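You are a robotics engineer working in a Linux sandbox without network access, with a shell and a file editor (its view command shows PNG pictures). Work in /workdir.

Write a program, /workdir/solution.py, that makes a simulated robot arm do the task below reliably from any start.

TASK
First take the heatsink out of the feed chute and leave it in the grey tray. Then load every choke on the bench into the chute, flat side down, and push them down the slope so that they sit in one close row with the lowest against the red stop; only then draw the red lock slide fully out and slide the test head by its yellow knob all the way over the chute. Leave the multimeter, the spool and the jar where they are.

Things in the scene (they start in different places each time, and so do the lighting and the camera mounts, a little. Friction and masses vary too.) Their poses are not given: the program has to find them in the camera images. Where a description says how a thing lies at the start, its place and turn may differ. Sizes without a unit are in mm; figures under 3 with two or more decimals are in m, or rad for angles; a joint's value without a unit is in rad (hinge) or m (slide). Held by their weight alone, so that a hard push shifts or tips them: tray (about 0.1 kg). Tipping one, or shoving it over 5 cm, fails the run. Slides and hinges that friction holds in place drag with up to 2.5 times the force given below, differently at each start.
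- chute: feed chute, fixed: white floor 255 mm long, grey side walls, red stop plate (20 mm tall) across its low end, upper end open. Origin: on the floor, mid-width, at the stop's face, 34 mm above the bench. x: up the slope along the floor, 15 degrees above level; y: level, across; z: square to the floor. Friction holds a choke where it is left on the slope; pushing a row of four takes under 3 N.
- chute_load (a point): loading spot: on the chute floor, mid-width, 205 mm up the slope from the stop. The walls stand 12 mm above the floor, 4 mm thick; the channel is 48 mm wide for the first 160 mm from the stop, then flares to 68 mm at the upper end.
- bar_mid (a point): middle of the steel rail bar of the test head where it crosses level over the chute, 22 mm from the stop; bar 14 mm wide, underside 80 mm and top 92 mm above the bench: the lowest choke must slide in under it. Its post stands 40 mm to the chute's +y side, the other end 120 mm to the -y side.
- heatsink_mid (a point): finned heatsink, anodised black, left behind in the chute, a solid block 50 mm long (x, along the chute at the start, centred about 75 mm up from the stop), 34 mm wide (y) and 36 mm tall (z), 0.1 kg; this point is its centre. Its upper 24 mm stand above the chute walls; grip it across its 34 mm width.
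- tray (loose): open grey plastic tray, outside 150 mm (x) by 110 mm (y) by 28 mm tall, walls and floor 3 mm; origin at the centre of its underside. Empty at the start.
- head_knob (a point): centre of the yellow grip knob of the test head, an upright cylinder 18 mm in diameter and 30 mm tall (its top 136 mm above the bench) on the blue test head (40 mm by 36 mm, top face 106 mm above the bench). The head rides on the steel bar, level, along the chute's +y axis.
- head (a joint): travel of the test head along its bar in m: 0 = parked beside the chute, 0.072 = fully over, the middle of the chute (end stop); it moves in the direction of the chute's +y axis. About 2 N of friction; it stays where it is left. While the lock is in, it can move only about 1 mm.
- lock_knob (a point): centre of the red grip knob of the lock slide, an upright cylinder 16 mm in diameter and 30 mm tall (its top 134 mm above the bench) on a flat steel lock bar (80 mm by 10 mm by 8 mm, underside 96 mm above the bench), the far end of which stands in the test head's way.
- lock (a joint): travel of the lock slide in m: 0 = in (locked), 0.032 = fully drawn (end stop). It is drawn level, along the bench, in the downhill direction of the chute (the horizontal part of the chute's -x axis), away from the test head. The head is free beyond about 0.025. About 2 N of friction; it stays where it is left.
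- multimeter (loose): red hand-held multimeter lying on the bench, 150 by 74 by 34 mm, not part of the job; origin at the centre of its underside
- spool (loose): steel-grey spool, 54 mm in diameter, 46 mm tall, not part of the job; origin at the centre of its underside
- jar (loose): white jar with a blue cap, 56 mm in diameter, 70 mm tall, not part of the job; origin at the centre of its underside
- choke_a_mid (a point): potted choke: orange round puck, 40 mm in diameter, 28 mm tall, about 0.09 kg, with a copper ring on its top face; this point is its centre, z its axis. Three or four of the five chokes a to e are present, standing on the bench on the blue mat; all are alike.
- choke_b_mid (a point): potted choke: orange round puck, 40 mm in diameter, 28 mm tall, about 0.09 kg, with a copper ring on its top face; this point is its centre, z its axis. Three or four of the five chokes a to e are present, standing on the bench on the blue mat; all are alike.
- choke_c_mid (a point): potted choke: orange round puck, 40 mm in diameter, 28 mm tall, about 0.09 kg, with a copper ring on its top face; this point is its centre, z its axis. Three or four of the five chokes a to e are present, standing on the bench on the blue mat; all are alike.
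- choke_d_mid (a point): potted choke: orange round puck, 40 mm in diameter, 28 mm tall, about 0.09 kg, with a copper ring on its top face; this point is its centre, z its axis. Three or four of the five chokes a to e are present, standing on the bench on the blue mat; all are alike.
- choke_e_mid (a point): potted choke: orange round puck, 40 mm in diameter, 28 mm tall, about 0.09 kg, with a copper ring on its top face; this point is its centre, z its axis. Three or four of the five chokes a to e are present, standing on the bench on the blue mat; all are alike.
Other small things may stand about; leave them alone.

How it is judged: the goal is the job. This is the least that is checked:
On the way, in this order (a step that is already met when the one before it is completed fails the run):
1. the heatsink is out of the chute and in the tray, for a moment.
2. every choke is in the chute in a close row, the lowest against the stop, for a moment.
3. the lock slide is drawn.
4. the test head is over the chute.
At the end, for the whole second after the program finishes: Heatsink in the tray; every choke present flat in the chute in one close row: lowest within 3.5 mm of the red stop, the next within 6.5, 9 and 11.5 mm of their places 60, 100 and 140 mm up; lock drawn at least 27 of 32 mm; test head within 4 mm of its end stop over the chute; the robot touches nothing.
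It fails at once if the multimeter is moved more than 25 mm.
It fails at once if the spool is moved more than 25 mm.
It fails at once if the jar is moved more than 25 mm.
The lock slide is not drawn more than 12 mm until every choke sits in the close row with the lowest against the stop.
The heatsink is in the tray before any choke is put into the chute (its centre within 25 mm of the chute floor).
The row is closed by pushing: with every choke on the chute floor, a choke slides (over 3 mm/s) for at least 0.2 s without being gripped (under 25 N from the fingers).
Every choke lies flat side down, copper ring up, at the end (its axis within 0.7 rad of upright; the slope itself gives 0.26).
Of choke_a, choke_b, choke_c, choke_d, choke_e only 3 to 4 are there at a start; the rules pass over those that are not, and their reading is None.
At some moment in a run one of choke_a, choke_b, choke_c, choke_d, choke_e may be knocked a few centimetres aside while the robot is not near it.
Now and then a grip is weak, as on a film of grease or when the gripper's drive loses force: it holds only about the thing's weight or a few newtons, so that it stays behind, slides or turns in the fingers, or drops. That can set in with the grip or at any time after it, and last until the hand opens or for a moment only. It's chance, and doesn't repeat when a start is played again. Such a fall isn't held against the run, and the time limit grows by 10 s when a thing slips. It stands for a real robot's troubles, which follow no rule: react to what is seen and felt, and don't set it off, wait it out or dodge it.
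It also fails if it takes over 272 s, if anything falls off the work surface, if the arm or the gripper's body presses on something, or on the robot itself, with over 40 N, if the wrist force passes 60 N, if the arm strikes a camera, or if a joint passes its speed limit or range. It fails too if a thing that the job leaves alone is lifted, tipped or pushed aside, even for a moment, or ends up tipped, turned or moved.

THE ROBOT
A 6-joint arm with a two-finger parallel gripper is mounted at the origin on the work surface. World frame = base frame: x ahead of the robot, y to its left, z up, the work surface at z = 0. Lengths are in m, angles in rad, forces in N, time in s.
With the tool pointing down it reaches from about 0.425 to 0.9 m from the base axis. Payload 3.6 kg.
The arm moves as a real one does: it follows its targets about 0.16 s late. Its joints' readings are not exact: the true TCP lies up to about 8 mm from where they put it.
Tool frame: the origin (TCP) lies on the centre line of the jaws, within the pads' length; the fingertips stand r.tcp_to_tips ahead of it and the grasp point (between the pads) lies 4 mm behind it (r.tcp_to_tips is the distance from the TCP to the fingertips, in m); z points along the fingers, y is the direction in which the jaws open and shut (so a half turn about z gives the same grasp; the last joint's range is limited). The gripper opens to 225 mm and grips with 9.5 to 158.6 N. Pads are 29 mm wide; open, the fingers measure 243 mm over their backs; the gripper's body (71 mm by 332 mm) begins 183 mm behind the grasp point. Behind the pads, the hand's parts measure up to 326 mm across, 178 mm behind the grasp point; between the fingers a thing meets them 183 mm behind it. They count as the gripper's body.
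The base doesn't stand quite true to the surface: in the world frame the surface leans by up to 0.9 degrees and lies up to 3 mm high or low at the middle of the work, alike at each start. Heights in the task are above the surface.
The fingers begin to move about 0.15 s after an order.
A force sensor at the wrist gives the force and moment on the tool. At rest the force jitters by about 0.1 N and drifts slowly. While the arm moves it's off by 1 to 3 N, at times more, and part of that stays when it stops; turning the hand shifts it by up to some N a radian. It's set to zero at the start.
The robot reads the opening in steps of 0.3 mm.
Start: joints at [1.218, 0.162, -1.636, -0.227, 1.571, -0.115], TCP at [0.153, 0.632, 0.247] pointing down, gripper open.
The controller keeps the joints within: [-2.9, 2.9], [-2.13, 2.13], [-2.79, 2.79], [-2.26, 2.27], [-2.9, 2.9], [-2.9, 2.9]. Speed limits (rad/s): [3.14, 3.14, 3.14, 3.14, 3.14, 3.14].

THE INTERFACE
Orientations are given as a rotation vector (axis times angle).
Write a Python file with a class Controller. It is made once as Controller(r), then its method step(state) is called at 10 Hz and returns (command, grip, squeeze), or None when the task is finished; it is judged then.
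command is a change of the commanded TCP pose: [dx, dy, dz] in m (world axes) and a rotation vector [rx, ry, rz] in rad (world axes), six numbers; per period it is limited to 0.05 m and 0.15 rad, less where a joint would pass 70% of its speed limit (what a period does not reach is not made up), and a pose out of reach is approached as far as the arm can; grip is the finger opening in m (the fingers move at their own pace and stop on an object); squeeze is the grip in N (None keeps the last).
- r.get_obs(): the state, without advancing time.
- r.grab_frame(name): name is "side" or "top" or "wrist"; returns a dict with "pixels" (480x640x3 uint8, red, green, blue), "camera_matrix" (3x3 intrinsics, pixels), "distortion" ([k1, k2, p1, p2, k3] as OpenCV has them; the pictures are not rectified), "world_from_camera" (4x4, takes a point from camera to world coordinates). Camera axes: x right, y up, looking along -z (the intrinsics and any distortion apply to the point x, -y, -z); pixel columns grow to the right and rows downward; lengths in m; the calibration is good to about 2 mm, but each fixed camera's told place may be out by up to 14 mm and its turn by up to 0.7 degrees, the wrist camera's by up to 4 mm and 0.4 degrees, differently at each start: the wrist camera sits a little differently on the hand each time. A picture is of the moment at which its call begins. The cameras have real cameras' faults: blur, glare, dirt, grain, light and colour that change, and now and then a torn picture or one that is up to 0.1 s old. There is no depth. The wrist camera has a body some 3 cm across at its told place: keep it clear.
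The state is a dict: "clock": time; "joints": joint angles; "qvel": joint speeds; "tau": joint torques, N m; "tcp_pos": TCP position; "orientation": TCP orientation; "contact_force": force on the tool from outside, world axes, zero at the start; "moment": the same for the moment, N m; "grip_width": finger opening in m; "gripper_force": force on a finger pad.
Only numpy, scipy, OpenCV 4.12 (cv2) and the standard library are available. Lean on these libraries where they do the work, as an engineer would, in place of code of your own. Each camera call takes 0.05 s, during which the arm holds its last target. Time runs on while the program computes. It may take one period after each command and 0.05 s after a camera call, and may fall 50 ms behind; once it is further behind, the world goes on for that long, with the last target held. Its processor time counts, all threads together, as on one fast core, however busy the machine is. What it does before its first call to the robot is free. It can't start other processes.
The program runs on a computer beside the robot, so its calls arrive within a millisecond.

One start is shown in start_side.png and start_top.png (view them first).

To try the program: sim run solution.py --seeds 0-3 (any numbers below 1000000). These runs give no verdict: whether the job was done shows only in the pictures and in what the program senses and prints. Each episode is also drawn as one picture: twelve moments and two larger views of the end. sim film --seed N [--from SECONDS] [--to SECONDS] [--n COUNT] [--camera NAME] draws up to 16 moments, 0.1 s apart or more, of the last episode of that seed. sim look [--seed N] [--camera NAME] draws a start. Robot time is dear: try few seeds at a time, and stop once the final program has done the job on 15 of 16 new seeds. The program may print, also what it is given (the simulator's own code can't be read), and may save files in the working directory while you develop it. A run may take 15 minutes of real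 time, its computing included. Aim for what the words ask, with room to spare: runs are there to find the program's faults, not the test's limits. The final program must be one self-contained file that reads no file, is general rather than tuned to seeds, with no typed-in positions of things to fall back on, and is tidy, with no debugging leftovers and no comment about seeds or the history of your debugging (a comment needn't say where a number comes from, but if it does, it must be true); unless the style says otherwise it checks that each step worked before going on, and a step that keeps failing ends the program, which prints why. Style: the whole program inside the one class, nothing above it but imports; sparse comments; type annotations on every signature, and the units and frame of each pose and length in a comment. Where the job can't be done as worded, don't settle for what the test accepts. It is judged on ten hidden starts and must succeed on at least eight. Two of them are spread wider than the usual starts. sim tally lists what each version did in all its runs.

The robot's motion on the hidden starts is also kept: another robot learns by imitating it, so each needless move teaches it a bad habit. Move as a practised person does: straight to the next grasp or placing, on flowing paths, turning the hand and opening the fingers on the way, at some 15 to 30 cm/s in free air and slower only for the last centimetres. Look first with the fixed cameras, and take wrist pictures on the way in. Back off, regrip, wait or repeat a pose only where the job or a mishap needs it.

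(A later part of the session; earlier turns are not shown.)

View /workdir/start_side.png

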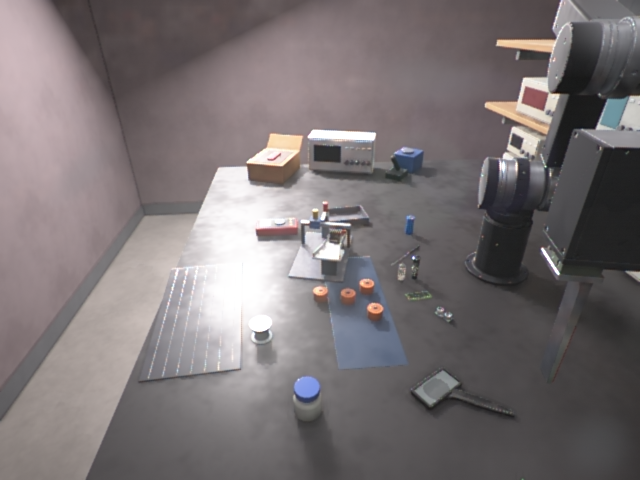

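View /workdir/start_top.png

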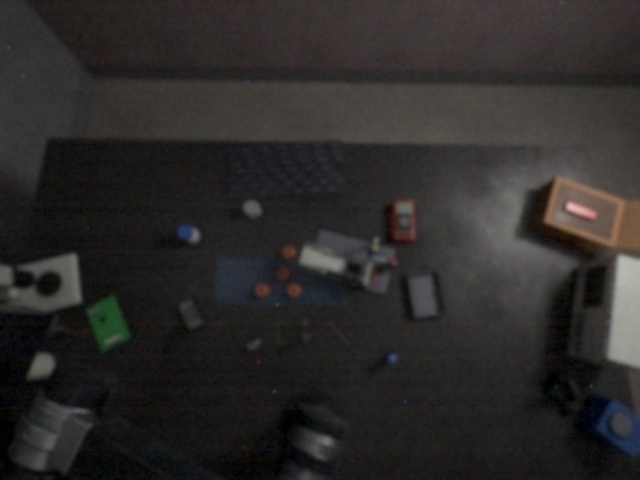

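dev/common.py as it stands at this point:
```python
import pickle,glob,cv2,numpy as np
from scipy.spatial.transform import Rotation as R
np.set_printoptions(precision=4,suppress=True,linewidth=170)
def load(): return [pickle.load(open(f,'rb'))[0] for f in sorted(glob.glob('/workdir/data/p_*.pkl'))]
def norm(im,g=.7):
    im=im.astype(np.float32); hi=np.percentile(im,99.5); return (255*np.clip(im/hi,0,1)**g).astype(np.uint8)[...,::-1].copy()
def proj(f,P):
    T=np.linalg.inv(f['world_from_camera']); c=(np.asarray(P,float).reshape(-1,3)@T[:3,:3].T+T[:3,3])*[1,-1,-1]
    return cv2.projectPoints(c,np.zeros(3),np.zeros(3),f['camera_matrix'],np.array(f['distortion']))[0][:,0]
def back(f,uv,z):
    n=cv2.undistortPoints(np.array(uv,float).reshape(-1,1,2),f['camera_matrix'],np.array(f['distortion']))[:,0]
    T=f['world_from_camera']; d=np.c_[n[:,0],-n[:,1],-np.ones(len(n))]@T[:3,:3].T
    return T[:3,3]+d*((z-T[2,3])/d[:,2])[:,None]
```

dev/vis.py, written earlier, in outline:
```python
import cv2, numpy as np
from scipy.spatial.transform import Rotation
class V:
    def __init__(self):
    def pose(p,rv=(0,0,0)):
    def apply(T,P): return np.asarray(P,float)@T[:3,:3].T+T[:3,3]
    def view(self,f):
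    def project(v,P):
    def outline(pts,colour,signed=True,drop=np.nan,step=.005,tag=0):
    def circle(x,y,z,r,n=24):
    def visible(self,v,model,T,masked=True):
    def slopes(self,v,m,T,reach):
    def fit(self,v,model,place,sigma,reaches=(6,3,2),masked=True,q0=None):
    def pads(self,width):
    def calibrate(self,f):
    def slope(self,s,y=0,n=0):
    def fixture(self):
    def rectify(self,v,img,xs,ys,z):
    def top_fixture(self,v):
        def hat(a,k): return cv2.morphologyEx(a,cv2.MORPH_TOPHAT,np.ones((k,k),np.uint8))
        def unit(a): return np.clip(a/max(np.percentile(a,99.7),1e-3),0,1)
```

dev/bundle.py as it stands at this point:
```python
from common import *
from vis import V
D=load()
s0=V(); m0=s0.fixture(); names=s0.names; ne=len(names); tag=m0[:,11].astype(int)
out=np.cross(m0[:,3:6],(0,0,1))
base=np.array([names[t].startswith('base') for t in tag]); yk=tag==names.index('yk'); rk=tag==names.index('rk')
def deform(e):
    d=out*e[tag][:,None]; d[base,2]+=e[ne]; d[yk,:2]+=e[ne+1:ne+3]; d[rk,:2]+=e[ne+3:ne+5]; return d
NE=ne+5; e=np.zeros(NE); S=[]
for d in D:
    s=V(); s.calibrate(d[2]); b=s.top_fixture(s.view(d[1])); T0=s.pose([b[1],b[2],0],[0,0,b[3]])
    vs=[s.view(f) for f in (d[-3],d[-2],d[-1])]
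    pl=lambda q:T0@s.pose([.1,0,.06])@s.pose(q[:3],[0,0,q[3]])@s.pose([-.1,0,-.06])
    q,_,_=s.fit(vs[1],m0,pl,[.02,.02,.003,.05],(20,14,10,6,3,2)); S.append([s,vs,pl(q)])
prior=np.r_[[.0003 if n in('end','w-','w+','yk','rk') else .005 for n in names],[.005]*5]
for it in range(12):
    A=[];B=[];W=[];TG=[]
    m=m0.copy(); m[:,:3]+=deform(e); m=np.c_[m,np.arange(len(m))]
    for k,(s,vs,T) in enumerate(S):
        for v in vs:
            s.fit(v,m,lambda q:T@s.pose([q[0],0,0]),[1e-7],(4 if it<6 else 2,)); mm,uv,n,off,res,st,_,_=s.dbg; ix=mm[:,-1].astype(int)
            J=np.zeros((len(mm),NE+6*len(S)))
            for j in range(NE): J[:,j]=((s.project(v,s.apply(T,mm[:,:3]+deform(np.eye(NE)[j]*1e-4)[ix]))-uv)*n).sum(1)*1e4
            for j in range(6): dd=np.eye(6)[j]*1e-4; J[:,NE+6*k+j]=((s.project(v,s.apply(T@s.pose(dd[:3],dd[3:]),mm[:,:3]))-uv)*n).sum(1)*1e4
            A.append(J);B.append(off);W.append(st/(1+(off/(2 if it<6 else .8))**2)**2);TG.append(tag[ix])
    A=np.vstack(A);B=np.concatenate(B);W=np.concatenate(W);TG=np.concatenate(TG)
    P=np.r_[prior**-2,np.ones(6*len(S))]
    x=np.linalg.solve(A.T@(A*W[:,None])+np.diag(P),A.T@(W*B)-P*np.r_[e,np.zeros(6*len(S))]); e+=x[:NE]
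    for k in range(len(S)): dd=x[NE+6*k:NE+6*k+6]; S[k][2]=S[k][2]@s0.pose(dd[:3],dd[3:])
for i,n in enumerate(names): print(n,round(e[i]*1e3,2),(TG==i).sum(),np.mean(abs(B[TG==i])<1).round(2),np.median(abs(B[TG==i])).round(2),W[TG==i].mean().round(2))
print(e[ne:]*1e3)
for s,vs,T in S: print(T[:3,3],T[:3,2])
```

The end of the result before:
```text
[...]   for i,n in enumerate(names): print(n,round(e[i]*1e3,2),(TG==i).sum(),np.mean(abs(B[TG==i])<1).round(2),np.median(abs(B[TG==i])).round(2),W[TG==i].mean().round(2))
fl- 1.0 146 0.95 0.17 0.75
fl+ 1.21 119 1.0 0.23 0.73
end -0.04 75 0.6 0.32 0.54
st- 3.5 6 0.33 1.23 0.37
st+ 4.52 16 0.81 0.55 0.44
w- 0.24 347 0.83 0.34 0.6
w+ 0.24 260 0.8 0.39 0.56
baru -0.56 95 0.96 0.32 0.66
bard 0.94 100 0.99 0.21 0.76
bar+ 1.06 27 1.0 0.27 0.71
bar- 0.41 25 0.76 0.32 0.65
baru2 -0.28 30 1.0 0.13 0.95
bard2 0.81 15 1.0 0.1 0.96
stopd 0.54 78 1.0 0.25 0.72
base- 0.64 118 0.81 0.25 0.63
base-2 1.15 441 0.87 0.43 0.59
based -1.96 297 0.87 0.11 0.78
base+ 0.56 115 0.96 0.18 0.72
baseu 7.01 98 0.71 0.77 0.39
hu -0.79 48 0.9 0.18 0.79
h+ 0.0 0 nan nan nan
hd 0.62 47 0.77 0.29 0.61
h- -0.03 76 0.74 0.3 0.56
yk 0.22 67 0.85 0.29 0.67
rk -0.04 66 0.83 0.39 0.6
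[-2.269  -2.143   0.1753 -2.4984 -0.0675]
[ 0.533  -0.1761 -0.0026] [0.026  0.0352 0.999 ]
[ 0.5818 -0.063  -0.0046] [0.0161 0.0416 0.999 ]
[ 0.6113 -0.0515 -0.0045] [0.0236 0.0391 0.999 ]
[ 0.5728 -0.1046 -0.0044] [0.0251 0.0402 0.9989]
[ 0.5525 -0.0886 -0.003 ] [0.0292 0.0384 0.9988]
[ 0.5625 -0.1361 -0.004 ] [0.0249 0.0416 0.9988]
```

```bash
cd /workdir; sed -i "s/in('end','w-','w+','yk','rk') else .005/in('w-','w+','yk','rk','bard','baru') else .02/; s/for it in range(12)/for it in range(20)/; s/4 if it<6 else 2/6 if it<12 else 2/; s/2 if it<6 else .8/3 if it<12 else .8/" dev/bundle.py; python3 -W ignore dev/bundle.py
```

```text
fl- 0.99 146 0.95 0.17 0.76
fl+ 1.25 119 1.0 0.22 0.74
end 0.75 75 0.6 0.33 0.54
st- 2.84 6 0.33 1.19 0.37
st+ 4.01 16 0.69 0.41 0.48
w- 0.22 346 0.81 0.34 0.6
w+ 0.22 262 0.79 0.41 0.55
baru 0.06 114 0.91 0.36 0.62
bard 0.12 100 0.99 0.24 0.76
bar+ 0.96 27 1.0 0.25 0.72
bar- 0.42 25 0.8 0.29 0.66
baru2 0.47 30 1.0 0.13 0.95
bard2 -0.01 15 1.0 0.09 0.96
stopd -0.47 78 1.0 0.27 0.73
base- 0.82 117 0.81 0.25 0.64
base-2 1.42 441 0.89 0.38 0.61
based -2.99 297 0.86 0.1 0.79
base+ 0.48 114 0.96 0.18 0.72
baseu 8.14 98 0.57 0.84 0.36
hu -0.11 48 0.92 0.17 0.79
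h+ 0.0 0 nan nan nan
hd -0.12 47 0.77 0.26 0.61
h- -0.04 76 0.72 0.31 0.55
yk 0.2 67 0.88 0.29 0.68
rk -0.06 66 0.79 0.41 0.58
[-3.0218 -1.5719  0.1618 -1.8601 -0.1187]
[ 0.5325 -0.1771 -0.0024] [0.0281 0.0386 0.9989]
[ 0.5817 -0.064  -0.0042] [0.0169 0.0457 0.9988]
[ 0.611  -0.0528 -0.0043] [0.0246 0.0453 0.9987]
[ 0.5724 -0.1055 -0.0039] [0.0263 0.043  0.9987]
[ 0.5521 -0.0895 -0.0025] [0.0307 0.0411 0.9987]
[ 0.5621 -0.1371 -0.0036] [0.0263 0.0453 0.9986]
```

```bash
cd /workdir; cat >> dev/bundle.py <<'E'
ims=[]
for k in (0,4,5):
  s,vs,T=S[k]
  for v in vs:
    im=cv2.resize(norm(v['img']),None,fx=2.5,fy=2.5,interpolation=cv2.INTER_CUBIC)
    mm=s.visible(v,m,T)
    for u in s.project(v,s.apply(T,mm[:,:3])): cv2.circle(im,tuple(((u+.5)*2.5-.5).round().astype(int)),1,(0,200,0),-1)
    ims.append(im[:950,570:1220])
cv2.imwrite('pics/a.png',np.vstack([np.hstack(ims[:3]),np.hstack(ims[6:9])]))
E
python3 -W ignore dev/bundle.py >/dev/null
```

View /workdir/pics/a.png

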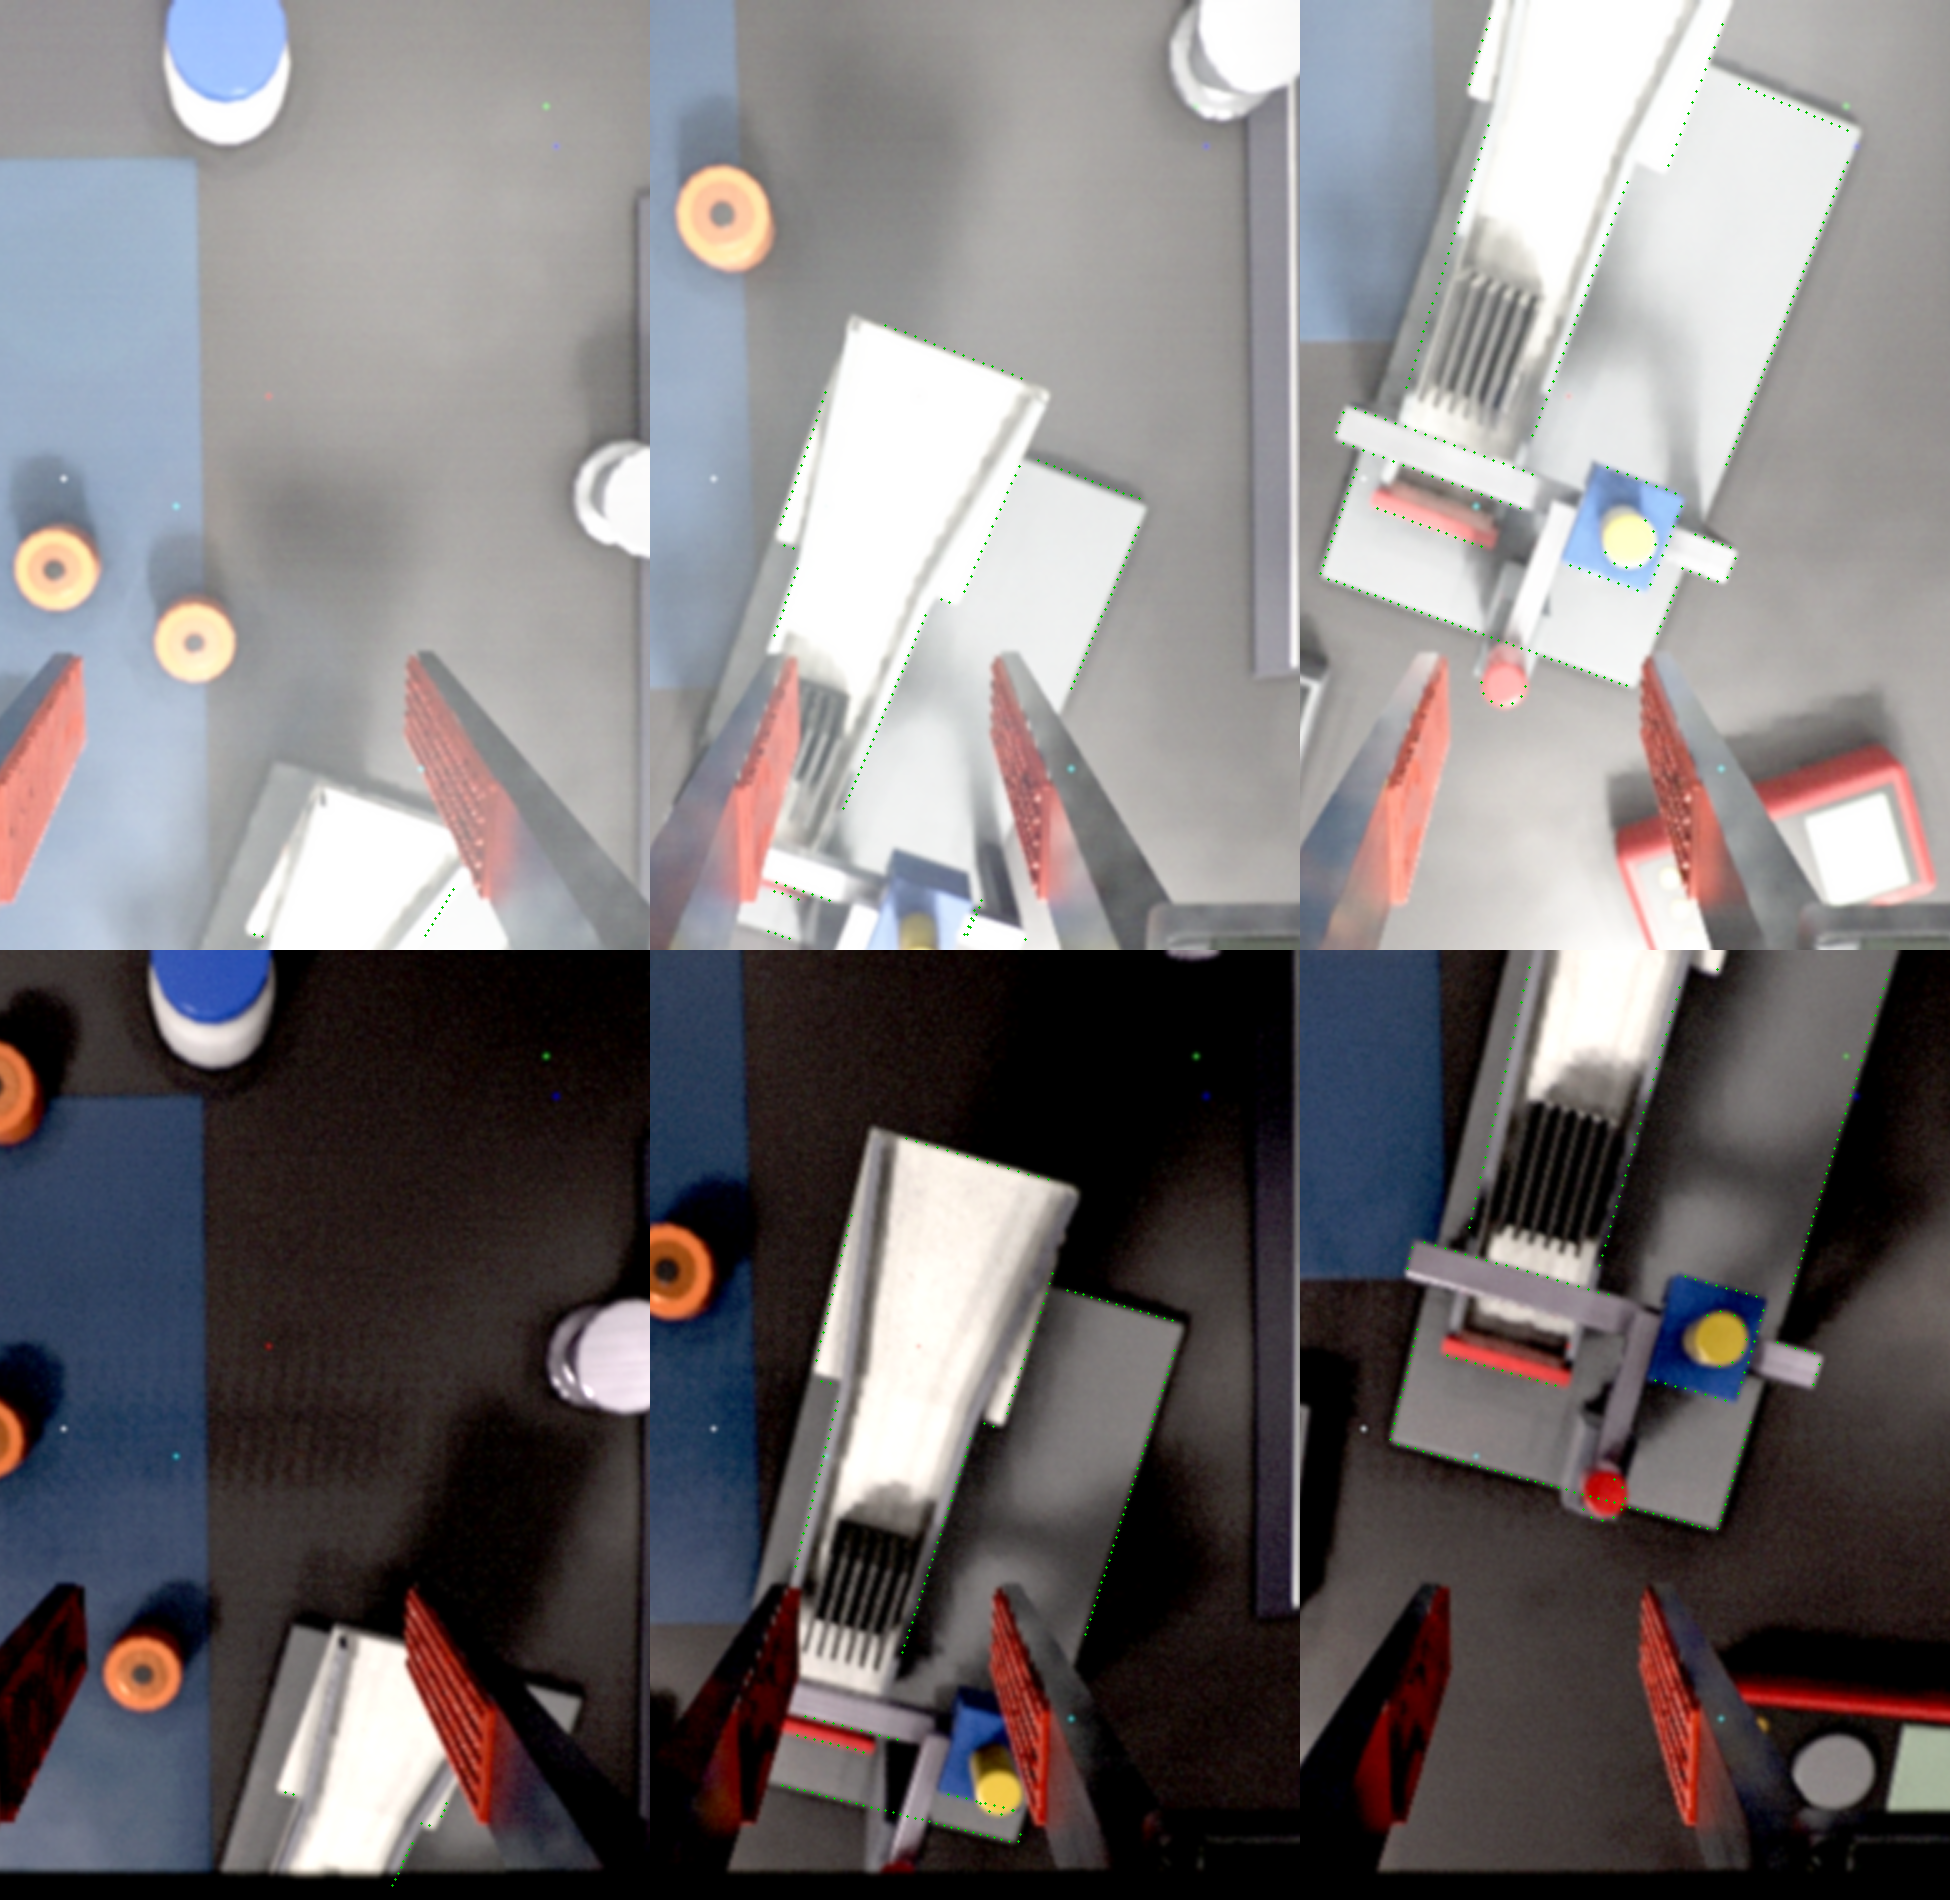

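```bash
cd /workdir; cat > dev/bundle2.py <<'E'
from common import *
from vis import V
import sys
tiltp,framep,intr=map(float,sys.argv[1:4])
D=load()
s0=V(); m0=s0.fixture(); names=s0.names; ne=len(names); tag=m0[:,11].astype(int)
out=np.cross(m0[:,3:6],(0,0,1))
base=np.array([names[t].startswith('base') for t in tag]); yk=tag==names.index('yk'); rk=tag==names.index('rk')
def deform(e):
    d=out*e[tag][:,None]; d[base,2]+=e[ne]; d[yk,:2]+=e[ne+1:ne+3]; d[rk,:2]+=e[ne+3:ne+5]; return d
NE=ne+5; S=[]
for d in D:
    s=V(); s.calibrate(d[2]); b=s.top_fixture(s.view(d[1])); T0=s.pose([b[1],b[2],0],[0,0,b[3]])
    vs=[s.view(f) for f in (d[-2],d[-1])]
    pl=lambda q:T0@s.pose([.1,0,.06])@s.pose(q[:3],[0,0,q[3]])@s.pose([-.1,0,-.06])
    q,_,_=s.fit(vs[0],m0,pl,[.02,.02,.003,.05],(20,14,10,6,3,2)); S.append([s,vs,pl(q)])
K0=vs[0]['K'].copy(); d0=vs[0]['dist'].copy()
prior=np.r_[[.0003 if n in('w-','w+','yk','rk','bard','baru') else .02 for n in names],[.005]*5,np.array([.02,.02,.02,.02,.05])*intr,np.tile([.02,.02,.02,tiltp,tiltp,.1]+[framep]*3,len(S))]
x=np.zeros(len(prior))
def setup(x,k,i):
    s,vs,T=S[k]; v=dict(vs[i]); K=K0.copy(); a=x[NE:NE+5]; K[0,0]*=1+a[0]; K[1,1]*=1+a[0]+a[1]*.1; K[:2,2]+=a[2:4]*390; v['K']=K; v['dist']=d0+[a[4],0,0,0,0]
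    p=x[NE+5+9*k:][:9]; return v,s.pose(p[6:]*(i-.5))@T@s.pose(p[:3],p[3:6])
for it in range(16):
    A=[];B=[];W=[];TG=[]
    m=m0.copy(); m[:,:3]+=deform(x); m=np.c_[m,np.arange(len(m))]
    for k,(s,vs,_) in enumerate(S):
        for i in (0,1):
            v,T=setup(x,k,i)
            s.fit(v,m,lambda q:T@s.pose([q[0],0,0]),[1e-7],(6 if it<10 else 2,)); mm,uv,n,off,res,st,_,_=s.dbg; ix=mm[:,-1].astype(int)
            J=np.zeros((len(mm),len(x)))
            for j in list(range(NE+5))+list(range(NE+5+9*k,NE+14+9*k)):
                y=x.copy(); y[j]+=1e-4; v2,T2=setup(y,k,i); J[:,j]=((s.project(v2,s.apply(T2,(m0[:,:3]+deform(y))[ix]))-uv)*n).sum(1)*1e4
            A.append(J);B.append(off);W.append(st/(1+(off/(3 if it<10 else .8))**2)**2);TG.append(tag[ix])
    A=np.vstack(A);B=np.concatenate(B);W=np.concatenate(W);TG=np.concatenate(TG); P=prior**-2.
    x+=np.linalg.solve(A.T@(A*W[:,None])+np.diag(P),A.T@(W*B)-P*x)
print(sys.argv[1:],'meanW',W.mean(),'med',np.median(abs(B)))
print({n:(round(float(x[i]*1e3),1),round(float(W[TG==i].mean()),2)) for i,n in enumerate(names)})
print(x[ne:NE]*1e3,x[NE:NE+5])
for k in range(len(S)): T=setup(x,k,0)[1]; print(T[:3,3],T[:3,2],x[NE+11+9*k:][:3]*1e3)
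E
for a in ".1 .005 1e-5" ".002 .005 1e-5" ".1 1e-5 1" ".1 .002 1"; do python3 -W ignore dev/bundle2.py $a > /tmp/o_${a// /_} & done; wait; cat /tmp/o_*
```

```text
['.002', '.005', '1e-5'] meanW 0.8185805993594877 med 0.1339975069652031
{'fl-': (0.7, 0.91), 'fl+': (0.3, 0.84), 'end': (0.2, 0.96), 'st-': (0.8, 0.69), 'st+': (0.8, 0.76), 'w-': (0.1, 0.7), 'w+': (0.1, 0.8), 'baru': (-0.1, 0.64), 'bard': (-0.1, 0.8), 'bar+': (1.5, 0.92), 'bar-': (-0.3, 0.92), 'baru2': (-0.3, 0.98), 'bard2': (-0.6, 0.82), 'stopd': (1.5, 0.87), 'base-': (-1.1, 0.9), 'base-2': (-1.4, 0.94), 'based': (1.5, 0.78), 'base+': (2.4, 0.85), 'baseu': (3.0, 0.93), 'hu': (-0.2, 0.81), 'h+': (0.3, 0.99), 'hd': (-1.0, 0.55), 'h-': (-0.4, 0.68), 'yk': (-0.1, 0.81), 'rk': (0.0, 0.64)}
[-0.9679  0.3249 -0.1372 -0.1751 -0.4912] [ 0. -0. -0.  0. -0.]
[ 0.5338 -0.1743 -0.0047] [ 0.0003 -0.0003  1.    ] [1.545  0.4351 0.6147]
[ 0.583  -0.0605 -0.0062] [ 0.0002 -0.0001  1.    ] [1.217  0.8949 0.948 ]
[ 0.6126 -0.0494 -0.0079] [ 0.001  -0.0002  1.    ] [1.2254 0.9642 1.7999]
[ 0.5741 -0.1029 -0.0072] [-0.0012 -0.0003  1.    ] [1.29   1.4065 2.6625]
[ 0.5542 -0.087  -0.0066] [0.0001 0.0008 1.    ] [1.3792 1.2397 1.3428]
[ 0.5634 -0.1341 -0.0064] [0.0021 0.0009 1.    ] [1.5622 1.2845 1.7753]
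['.1', '.002', '1'] meanW 0.8342396379493214 med 0.11909568716611764
{'fl-': (0.6, 0.87), 'fl+': (0.5, 0.89), 'end': (-1.1, 0.97), 'st-': (1.4, 0.69), 'st+': (1.4, 0.79), 'w-': (0.1, 0.75), 'w+': (0.1, 0.8), 'baru': (-0.0, 0.67), 'bard': (-0.1, 0.86), 'bar+': (1.8, 0.91), 'bar-': (-0.5, 0.92), 'baru2': (-0.1, 0.96), 'bard2': (-0.1, 0.87), 'stopd': (0.5, 0.83), 'base-': (0.2, 0.89), 'base-2': (0.1, 0.96), 'based': (-0.8, 0.8), 'base+': (1.0, 0.86), 'baseu': (3.8, 0.95), 'hu': (-0.3, 0.83), 'h+': (0.0, nan), 'hd': (-0.4, 0.58), 'h-': (-0.9, 0.69), 'yk': (0.0, 0.84), 'rk': (0.0, 0.65)}
[-0.6676 -0.61    1.152  -0.6971  0.7606] [-0.0025  0.0014 -0.0129  0.01    0.0059]
[ 0.5388 -0.17   -0.0035] [0.0122 0.0033 0.9999] [ 0.9054 -0.2046  0.7265]
[ 0.5878 -0.057  -0.0051] [0.0078 0.0092 0.9999] [ 0.785  -0.1133  0.0271]
[ 0.6171 -0.0458 -0.0065] [0.0112 0.0066 0.9999] [ 0.7687 -0.0684  0.7507]
[ 0.5788 -0.0987 -0.0058] [0.0098 0.0036 0.9999] [0.7055 0.3407 1.6228]
[ 0.5588 -0.083  -0.005 ] [0.0124 0.0063 0.9999] [ 0.7852  0.159  -0.0678]
[ 0.5681 -0.1299 -0.0049] [0.0141 0.0071 0.9999] [0.9882 0.1056 0.8634]
['.1', '.005', '1e-5'] meanW 0.8274388356269169 med 0.11805419279256231
{'fl-': (0.6, 0.89), 'fl+': (0.5, 0.87), 'end': (0.0, 0.97), 'st-': (1.0, 0.71), 'st+': (1.0, 0.84), 'w-': (0.1, 0.73), 'w+': (0.1, 0.81), 'baru': (-0.1, 0.62), 'bard': (-0.2, 0.8), 'bar+': (1.6, 0.92), 'bar-': (-0.4, 0.91), 'baru2': (-0.0, 0.96), 'bard2': (-0.4, 0.76), 'stopd': (1.1, 0.87), 'base-': (-0.3, 0.9), 'base-2': (-0.4, 0.95), 'based': (0.7, 0.8), 'base+': (1.3, 0.85), 'baseu': (3.5, 0.95), 'hu': (-0.1, 0.82), 'h+': (0.0, nan), 'hd': (-0.8, 0.54), 'h-': (-0.7, 0.68), 'yk': (0.0, 0.83), 'rk': (0.0, 0.65)}
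[-0.7247  0.05    0.6826 -0.3246  0.284 ] [ 0. -0. -0.  0.  0.]
[ 0.533  -0.1744 -0.0039] [0.0132 0.0009 0.9999] [1.4625 0.4571 1.0872]
[ 0.5822 -0.0608 -0.0052] [0.0123 0.0057 0.9999] [1.1533 0.4857 1.0845]
[ 0.6116 -0.0496 -0.0065] [0.0141 0.0034 0.9999] [1.1915 0.5743 1.7484]
[ 0.5732 -0.1029 -0.0061] [0.011  0.0023 0.9999] [1.1778 1.0347 2.4846]
[ 0.5533 -0.0871 -0.0052] [0.0138 0.0053 0.9999] [1.257  0.8058 0.6083]
[ 0.5624 -0.1342 -0.0053] [0.0161 0.0054 0.9999] [1.4911 0.9298 1.6576]
['.1', '1e-5', '1'] meanW 0.8170909013093066 med 0.13937488233114895
{'fl-': (0.7, 0.85), 'fl+': (0.9, 0.88), 'end': (-1.5, 0.9), 'st-': (1.9, 0.58), 'st+': (1.5, 0.75), 'w-': (0.2, 0.77), 'w+': (0.2, 0.75), 'baru': (0.1, 0.71), 'bard': (0.1, 0.81), 'bar+': (2.2, 0.92), 'bar-': (-0.4, 0.92), 'baru2': (-0.4, 0.84), 'bard2': (0.2, 0.79), 'stopd': (0.1, 0.75), 'base-': (1.0, 0.88), 'base-2': (0.9, 0.93), 'based': (-2.1, 0.78), 'base+': (0.7, 0.88), 'baseu': (4.9, 0.91), 'hu': (-0.7, 0.86), 'h+': (0.0, nan), 'hd': (0.0, 0.61), 'h-': (-0.9, 0.7), 'yk': (-0.0, 0.83), 'rk': (-0.0, 0.63)}
[-0.1452 -1.5008  1.4091 -1.3849  1.0636] [-0.0133  0.0015 -0.0337  0.0154  0.0095]
[ 0.5484 -0.168  -0.0008] [0.0046 0.0106 0.9999] [ 0.0004 -0.0003  0.0001]
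[ 0.5973 -0.0551 -0.0031] [-0.0041  0.0166  0.9999] [ 0.     -0.0004 -0.0001]
[ 0.6266 -0.0438 -0.0046] [0.0013 0.0142 0.9999] [ 0.0001 -0.0001  0.    ]
[ 0.5881 -0.0963 -0.0029] [0.0031 0.0111 0.9999] [0.     0.0005 0.0002]
[ 0.568  -0.0806 -0.0026] [0.0051 0.012  0.9999] [ 0.0001  0.0002 -0.0001]
[ 0.5778 -0.1276 -0.0022] [0.0057 0.0146 0.9999] [ 0.0007 -0.0001  0.0001]
```

```bash
cd /workdir; mkdir -p data/top; for s in $(seq 10 33); do ( p=$(sim look --seed $s --camera top | awk '{print $2}'); cp $p data/top/$s.png; rm $p ) ; done; python3 - <<'E'
import cv2,numpy as np,glob
ims=[cv2.imread(f)[130:370,140:520] for f in sorted(glob.glob('data/top/*.png'))]
ims=[(255*np.clip(i/np.percentile(i,99.5),0,1)**.8).astype(np.uint8) for i in ims]
cv2.imwrite('pics/a.png',np.vstack([np.hstack(ims[i:i+4]) for i in range(0,24,4)]))
E
```

View /workdir/pics/a.png

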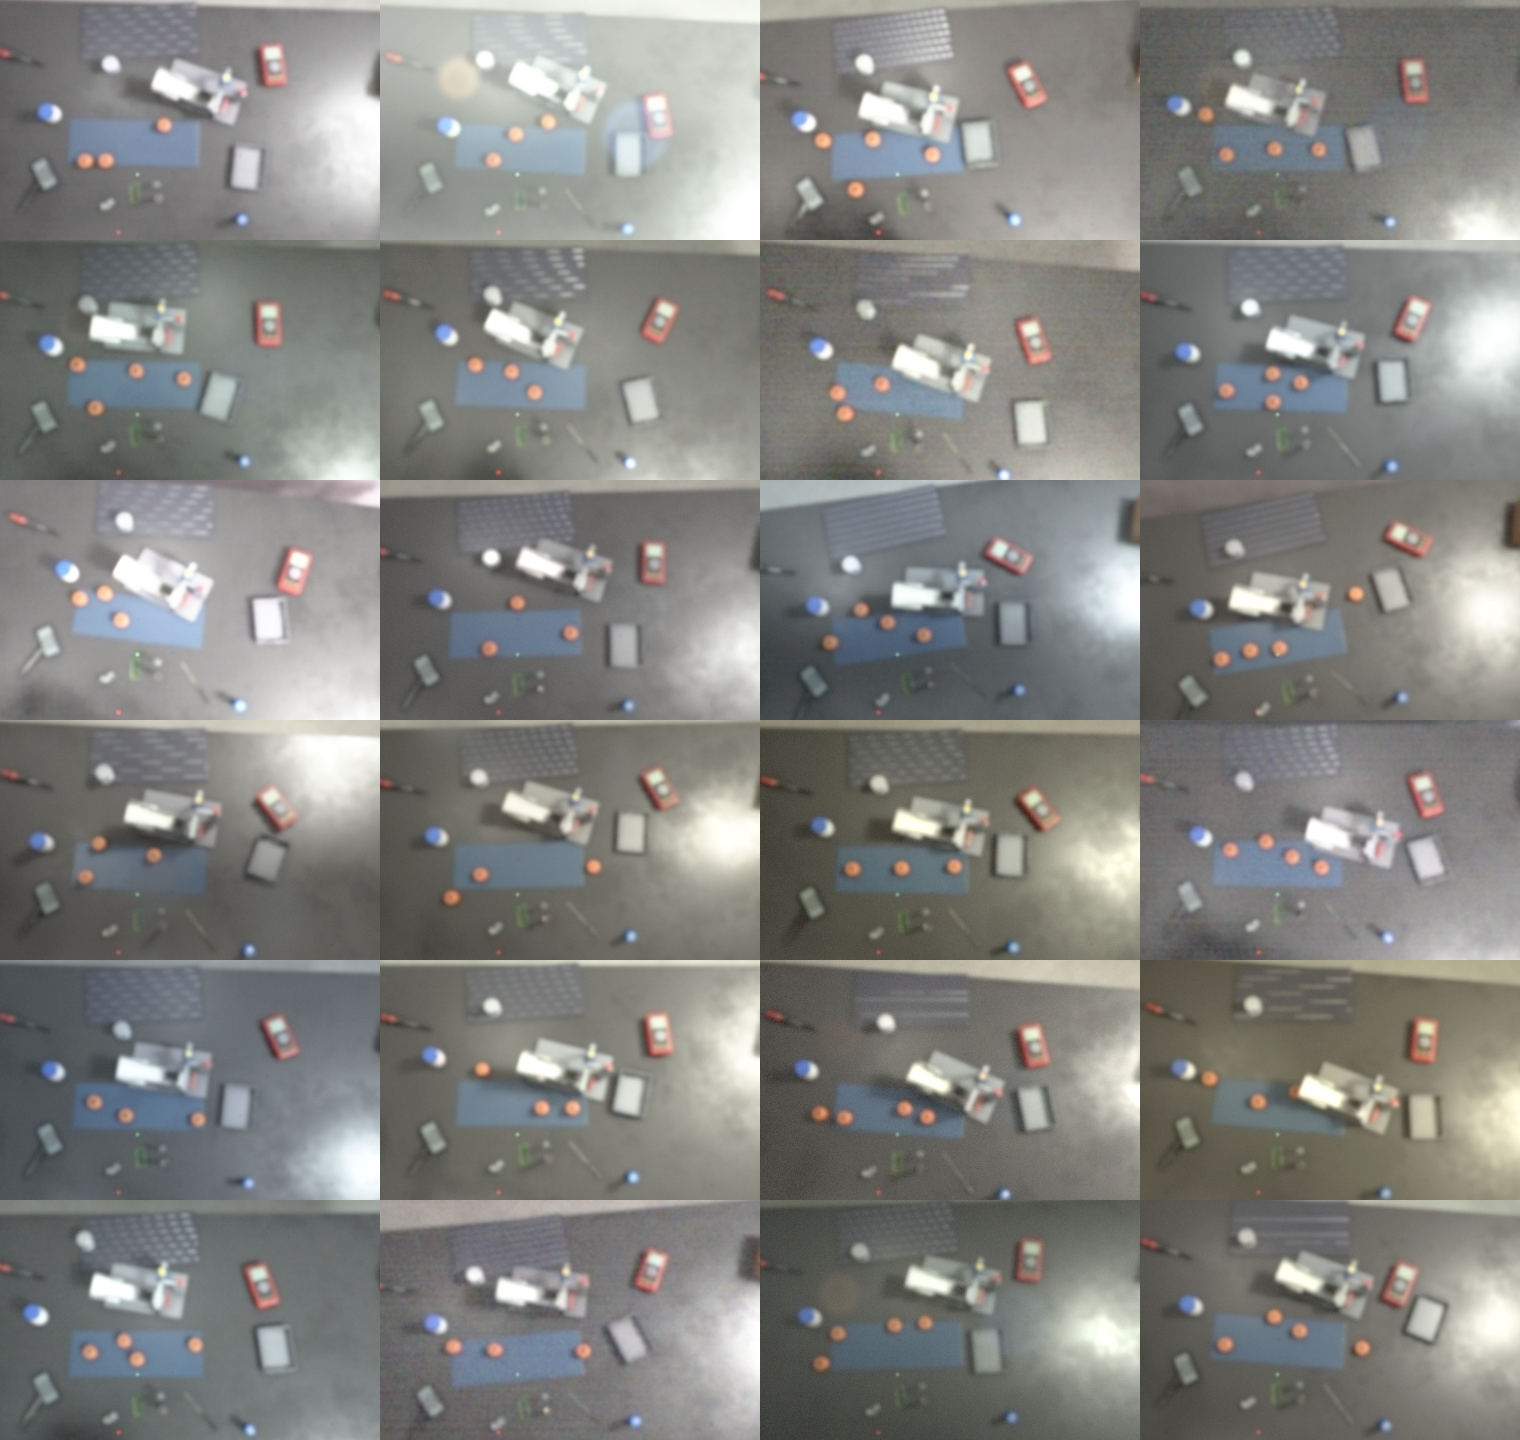

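```bash
cd /workdir; mkdir -p data/side; for s in $(seq 10 33); do ( p=$(sim look --seed $s --camera side | awk '{print $2}'); cp $p data/side/$s.png; rm $p ) ; done; python3 - <<'E'
import cv2,numpy as np,glob
ims=[cv2.imread(f)[180:420,180:500] for f in sorted(glob.glob('data/side/*.png'))]
cv2.imwrite('pics/a.png',np.vstack([np.hstack(ims[i:i+4]) for i in range(0,24,4)]))
cv2.imwrite('pics/b.png',np.hstack([cv2.resize(cv2.imread('data/side/29.png')[190:350,240:440],None,fx=4,fy=4,interpolation=2),cv2.resize(cv2.imread('data/top/29.png')[190:350,220:420],None,fx=4,fy=4,interpolation=2)]))
E
```

View /workdir/pics/a.png

View /workdir/pics/b.png

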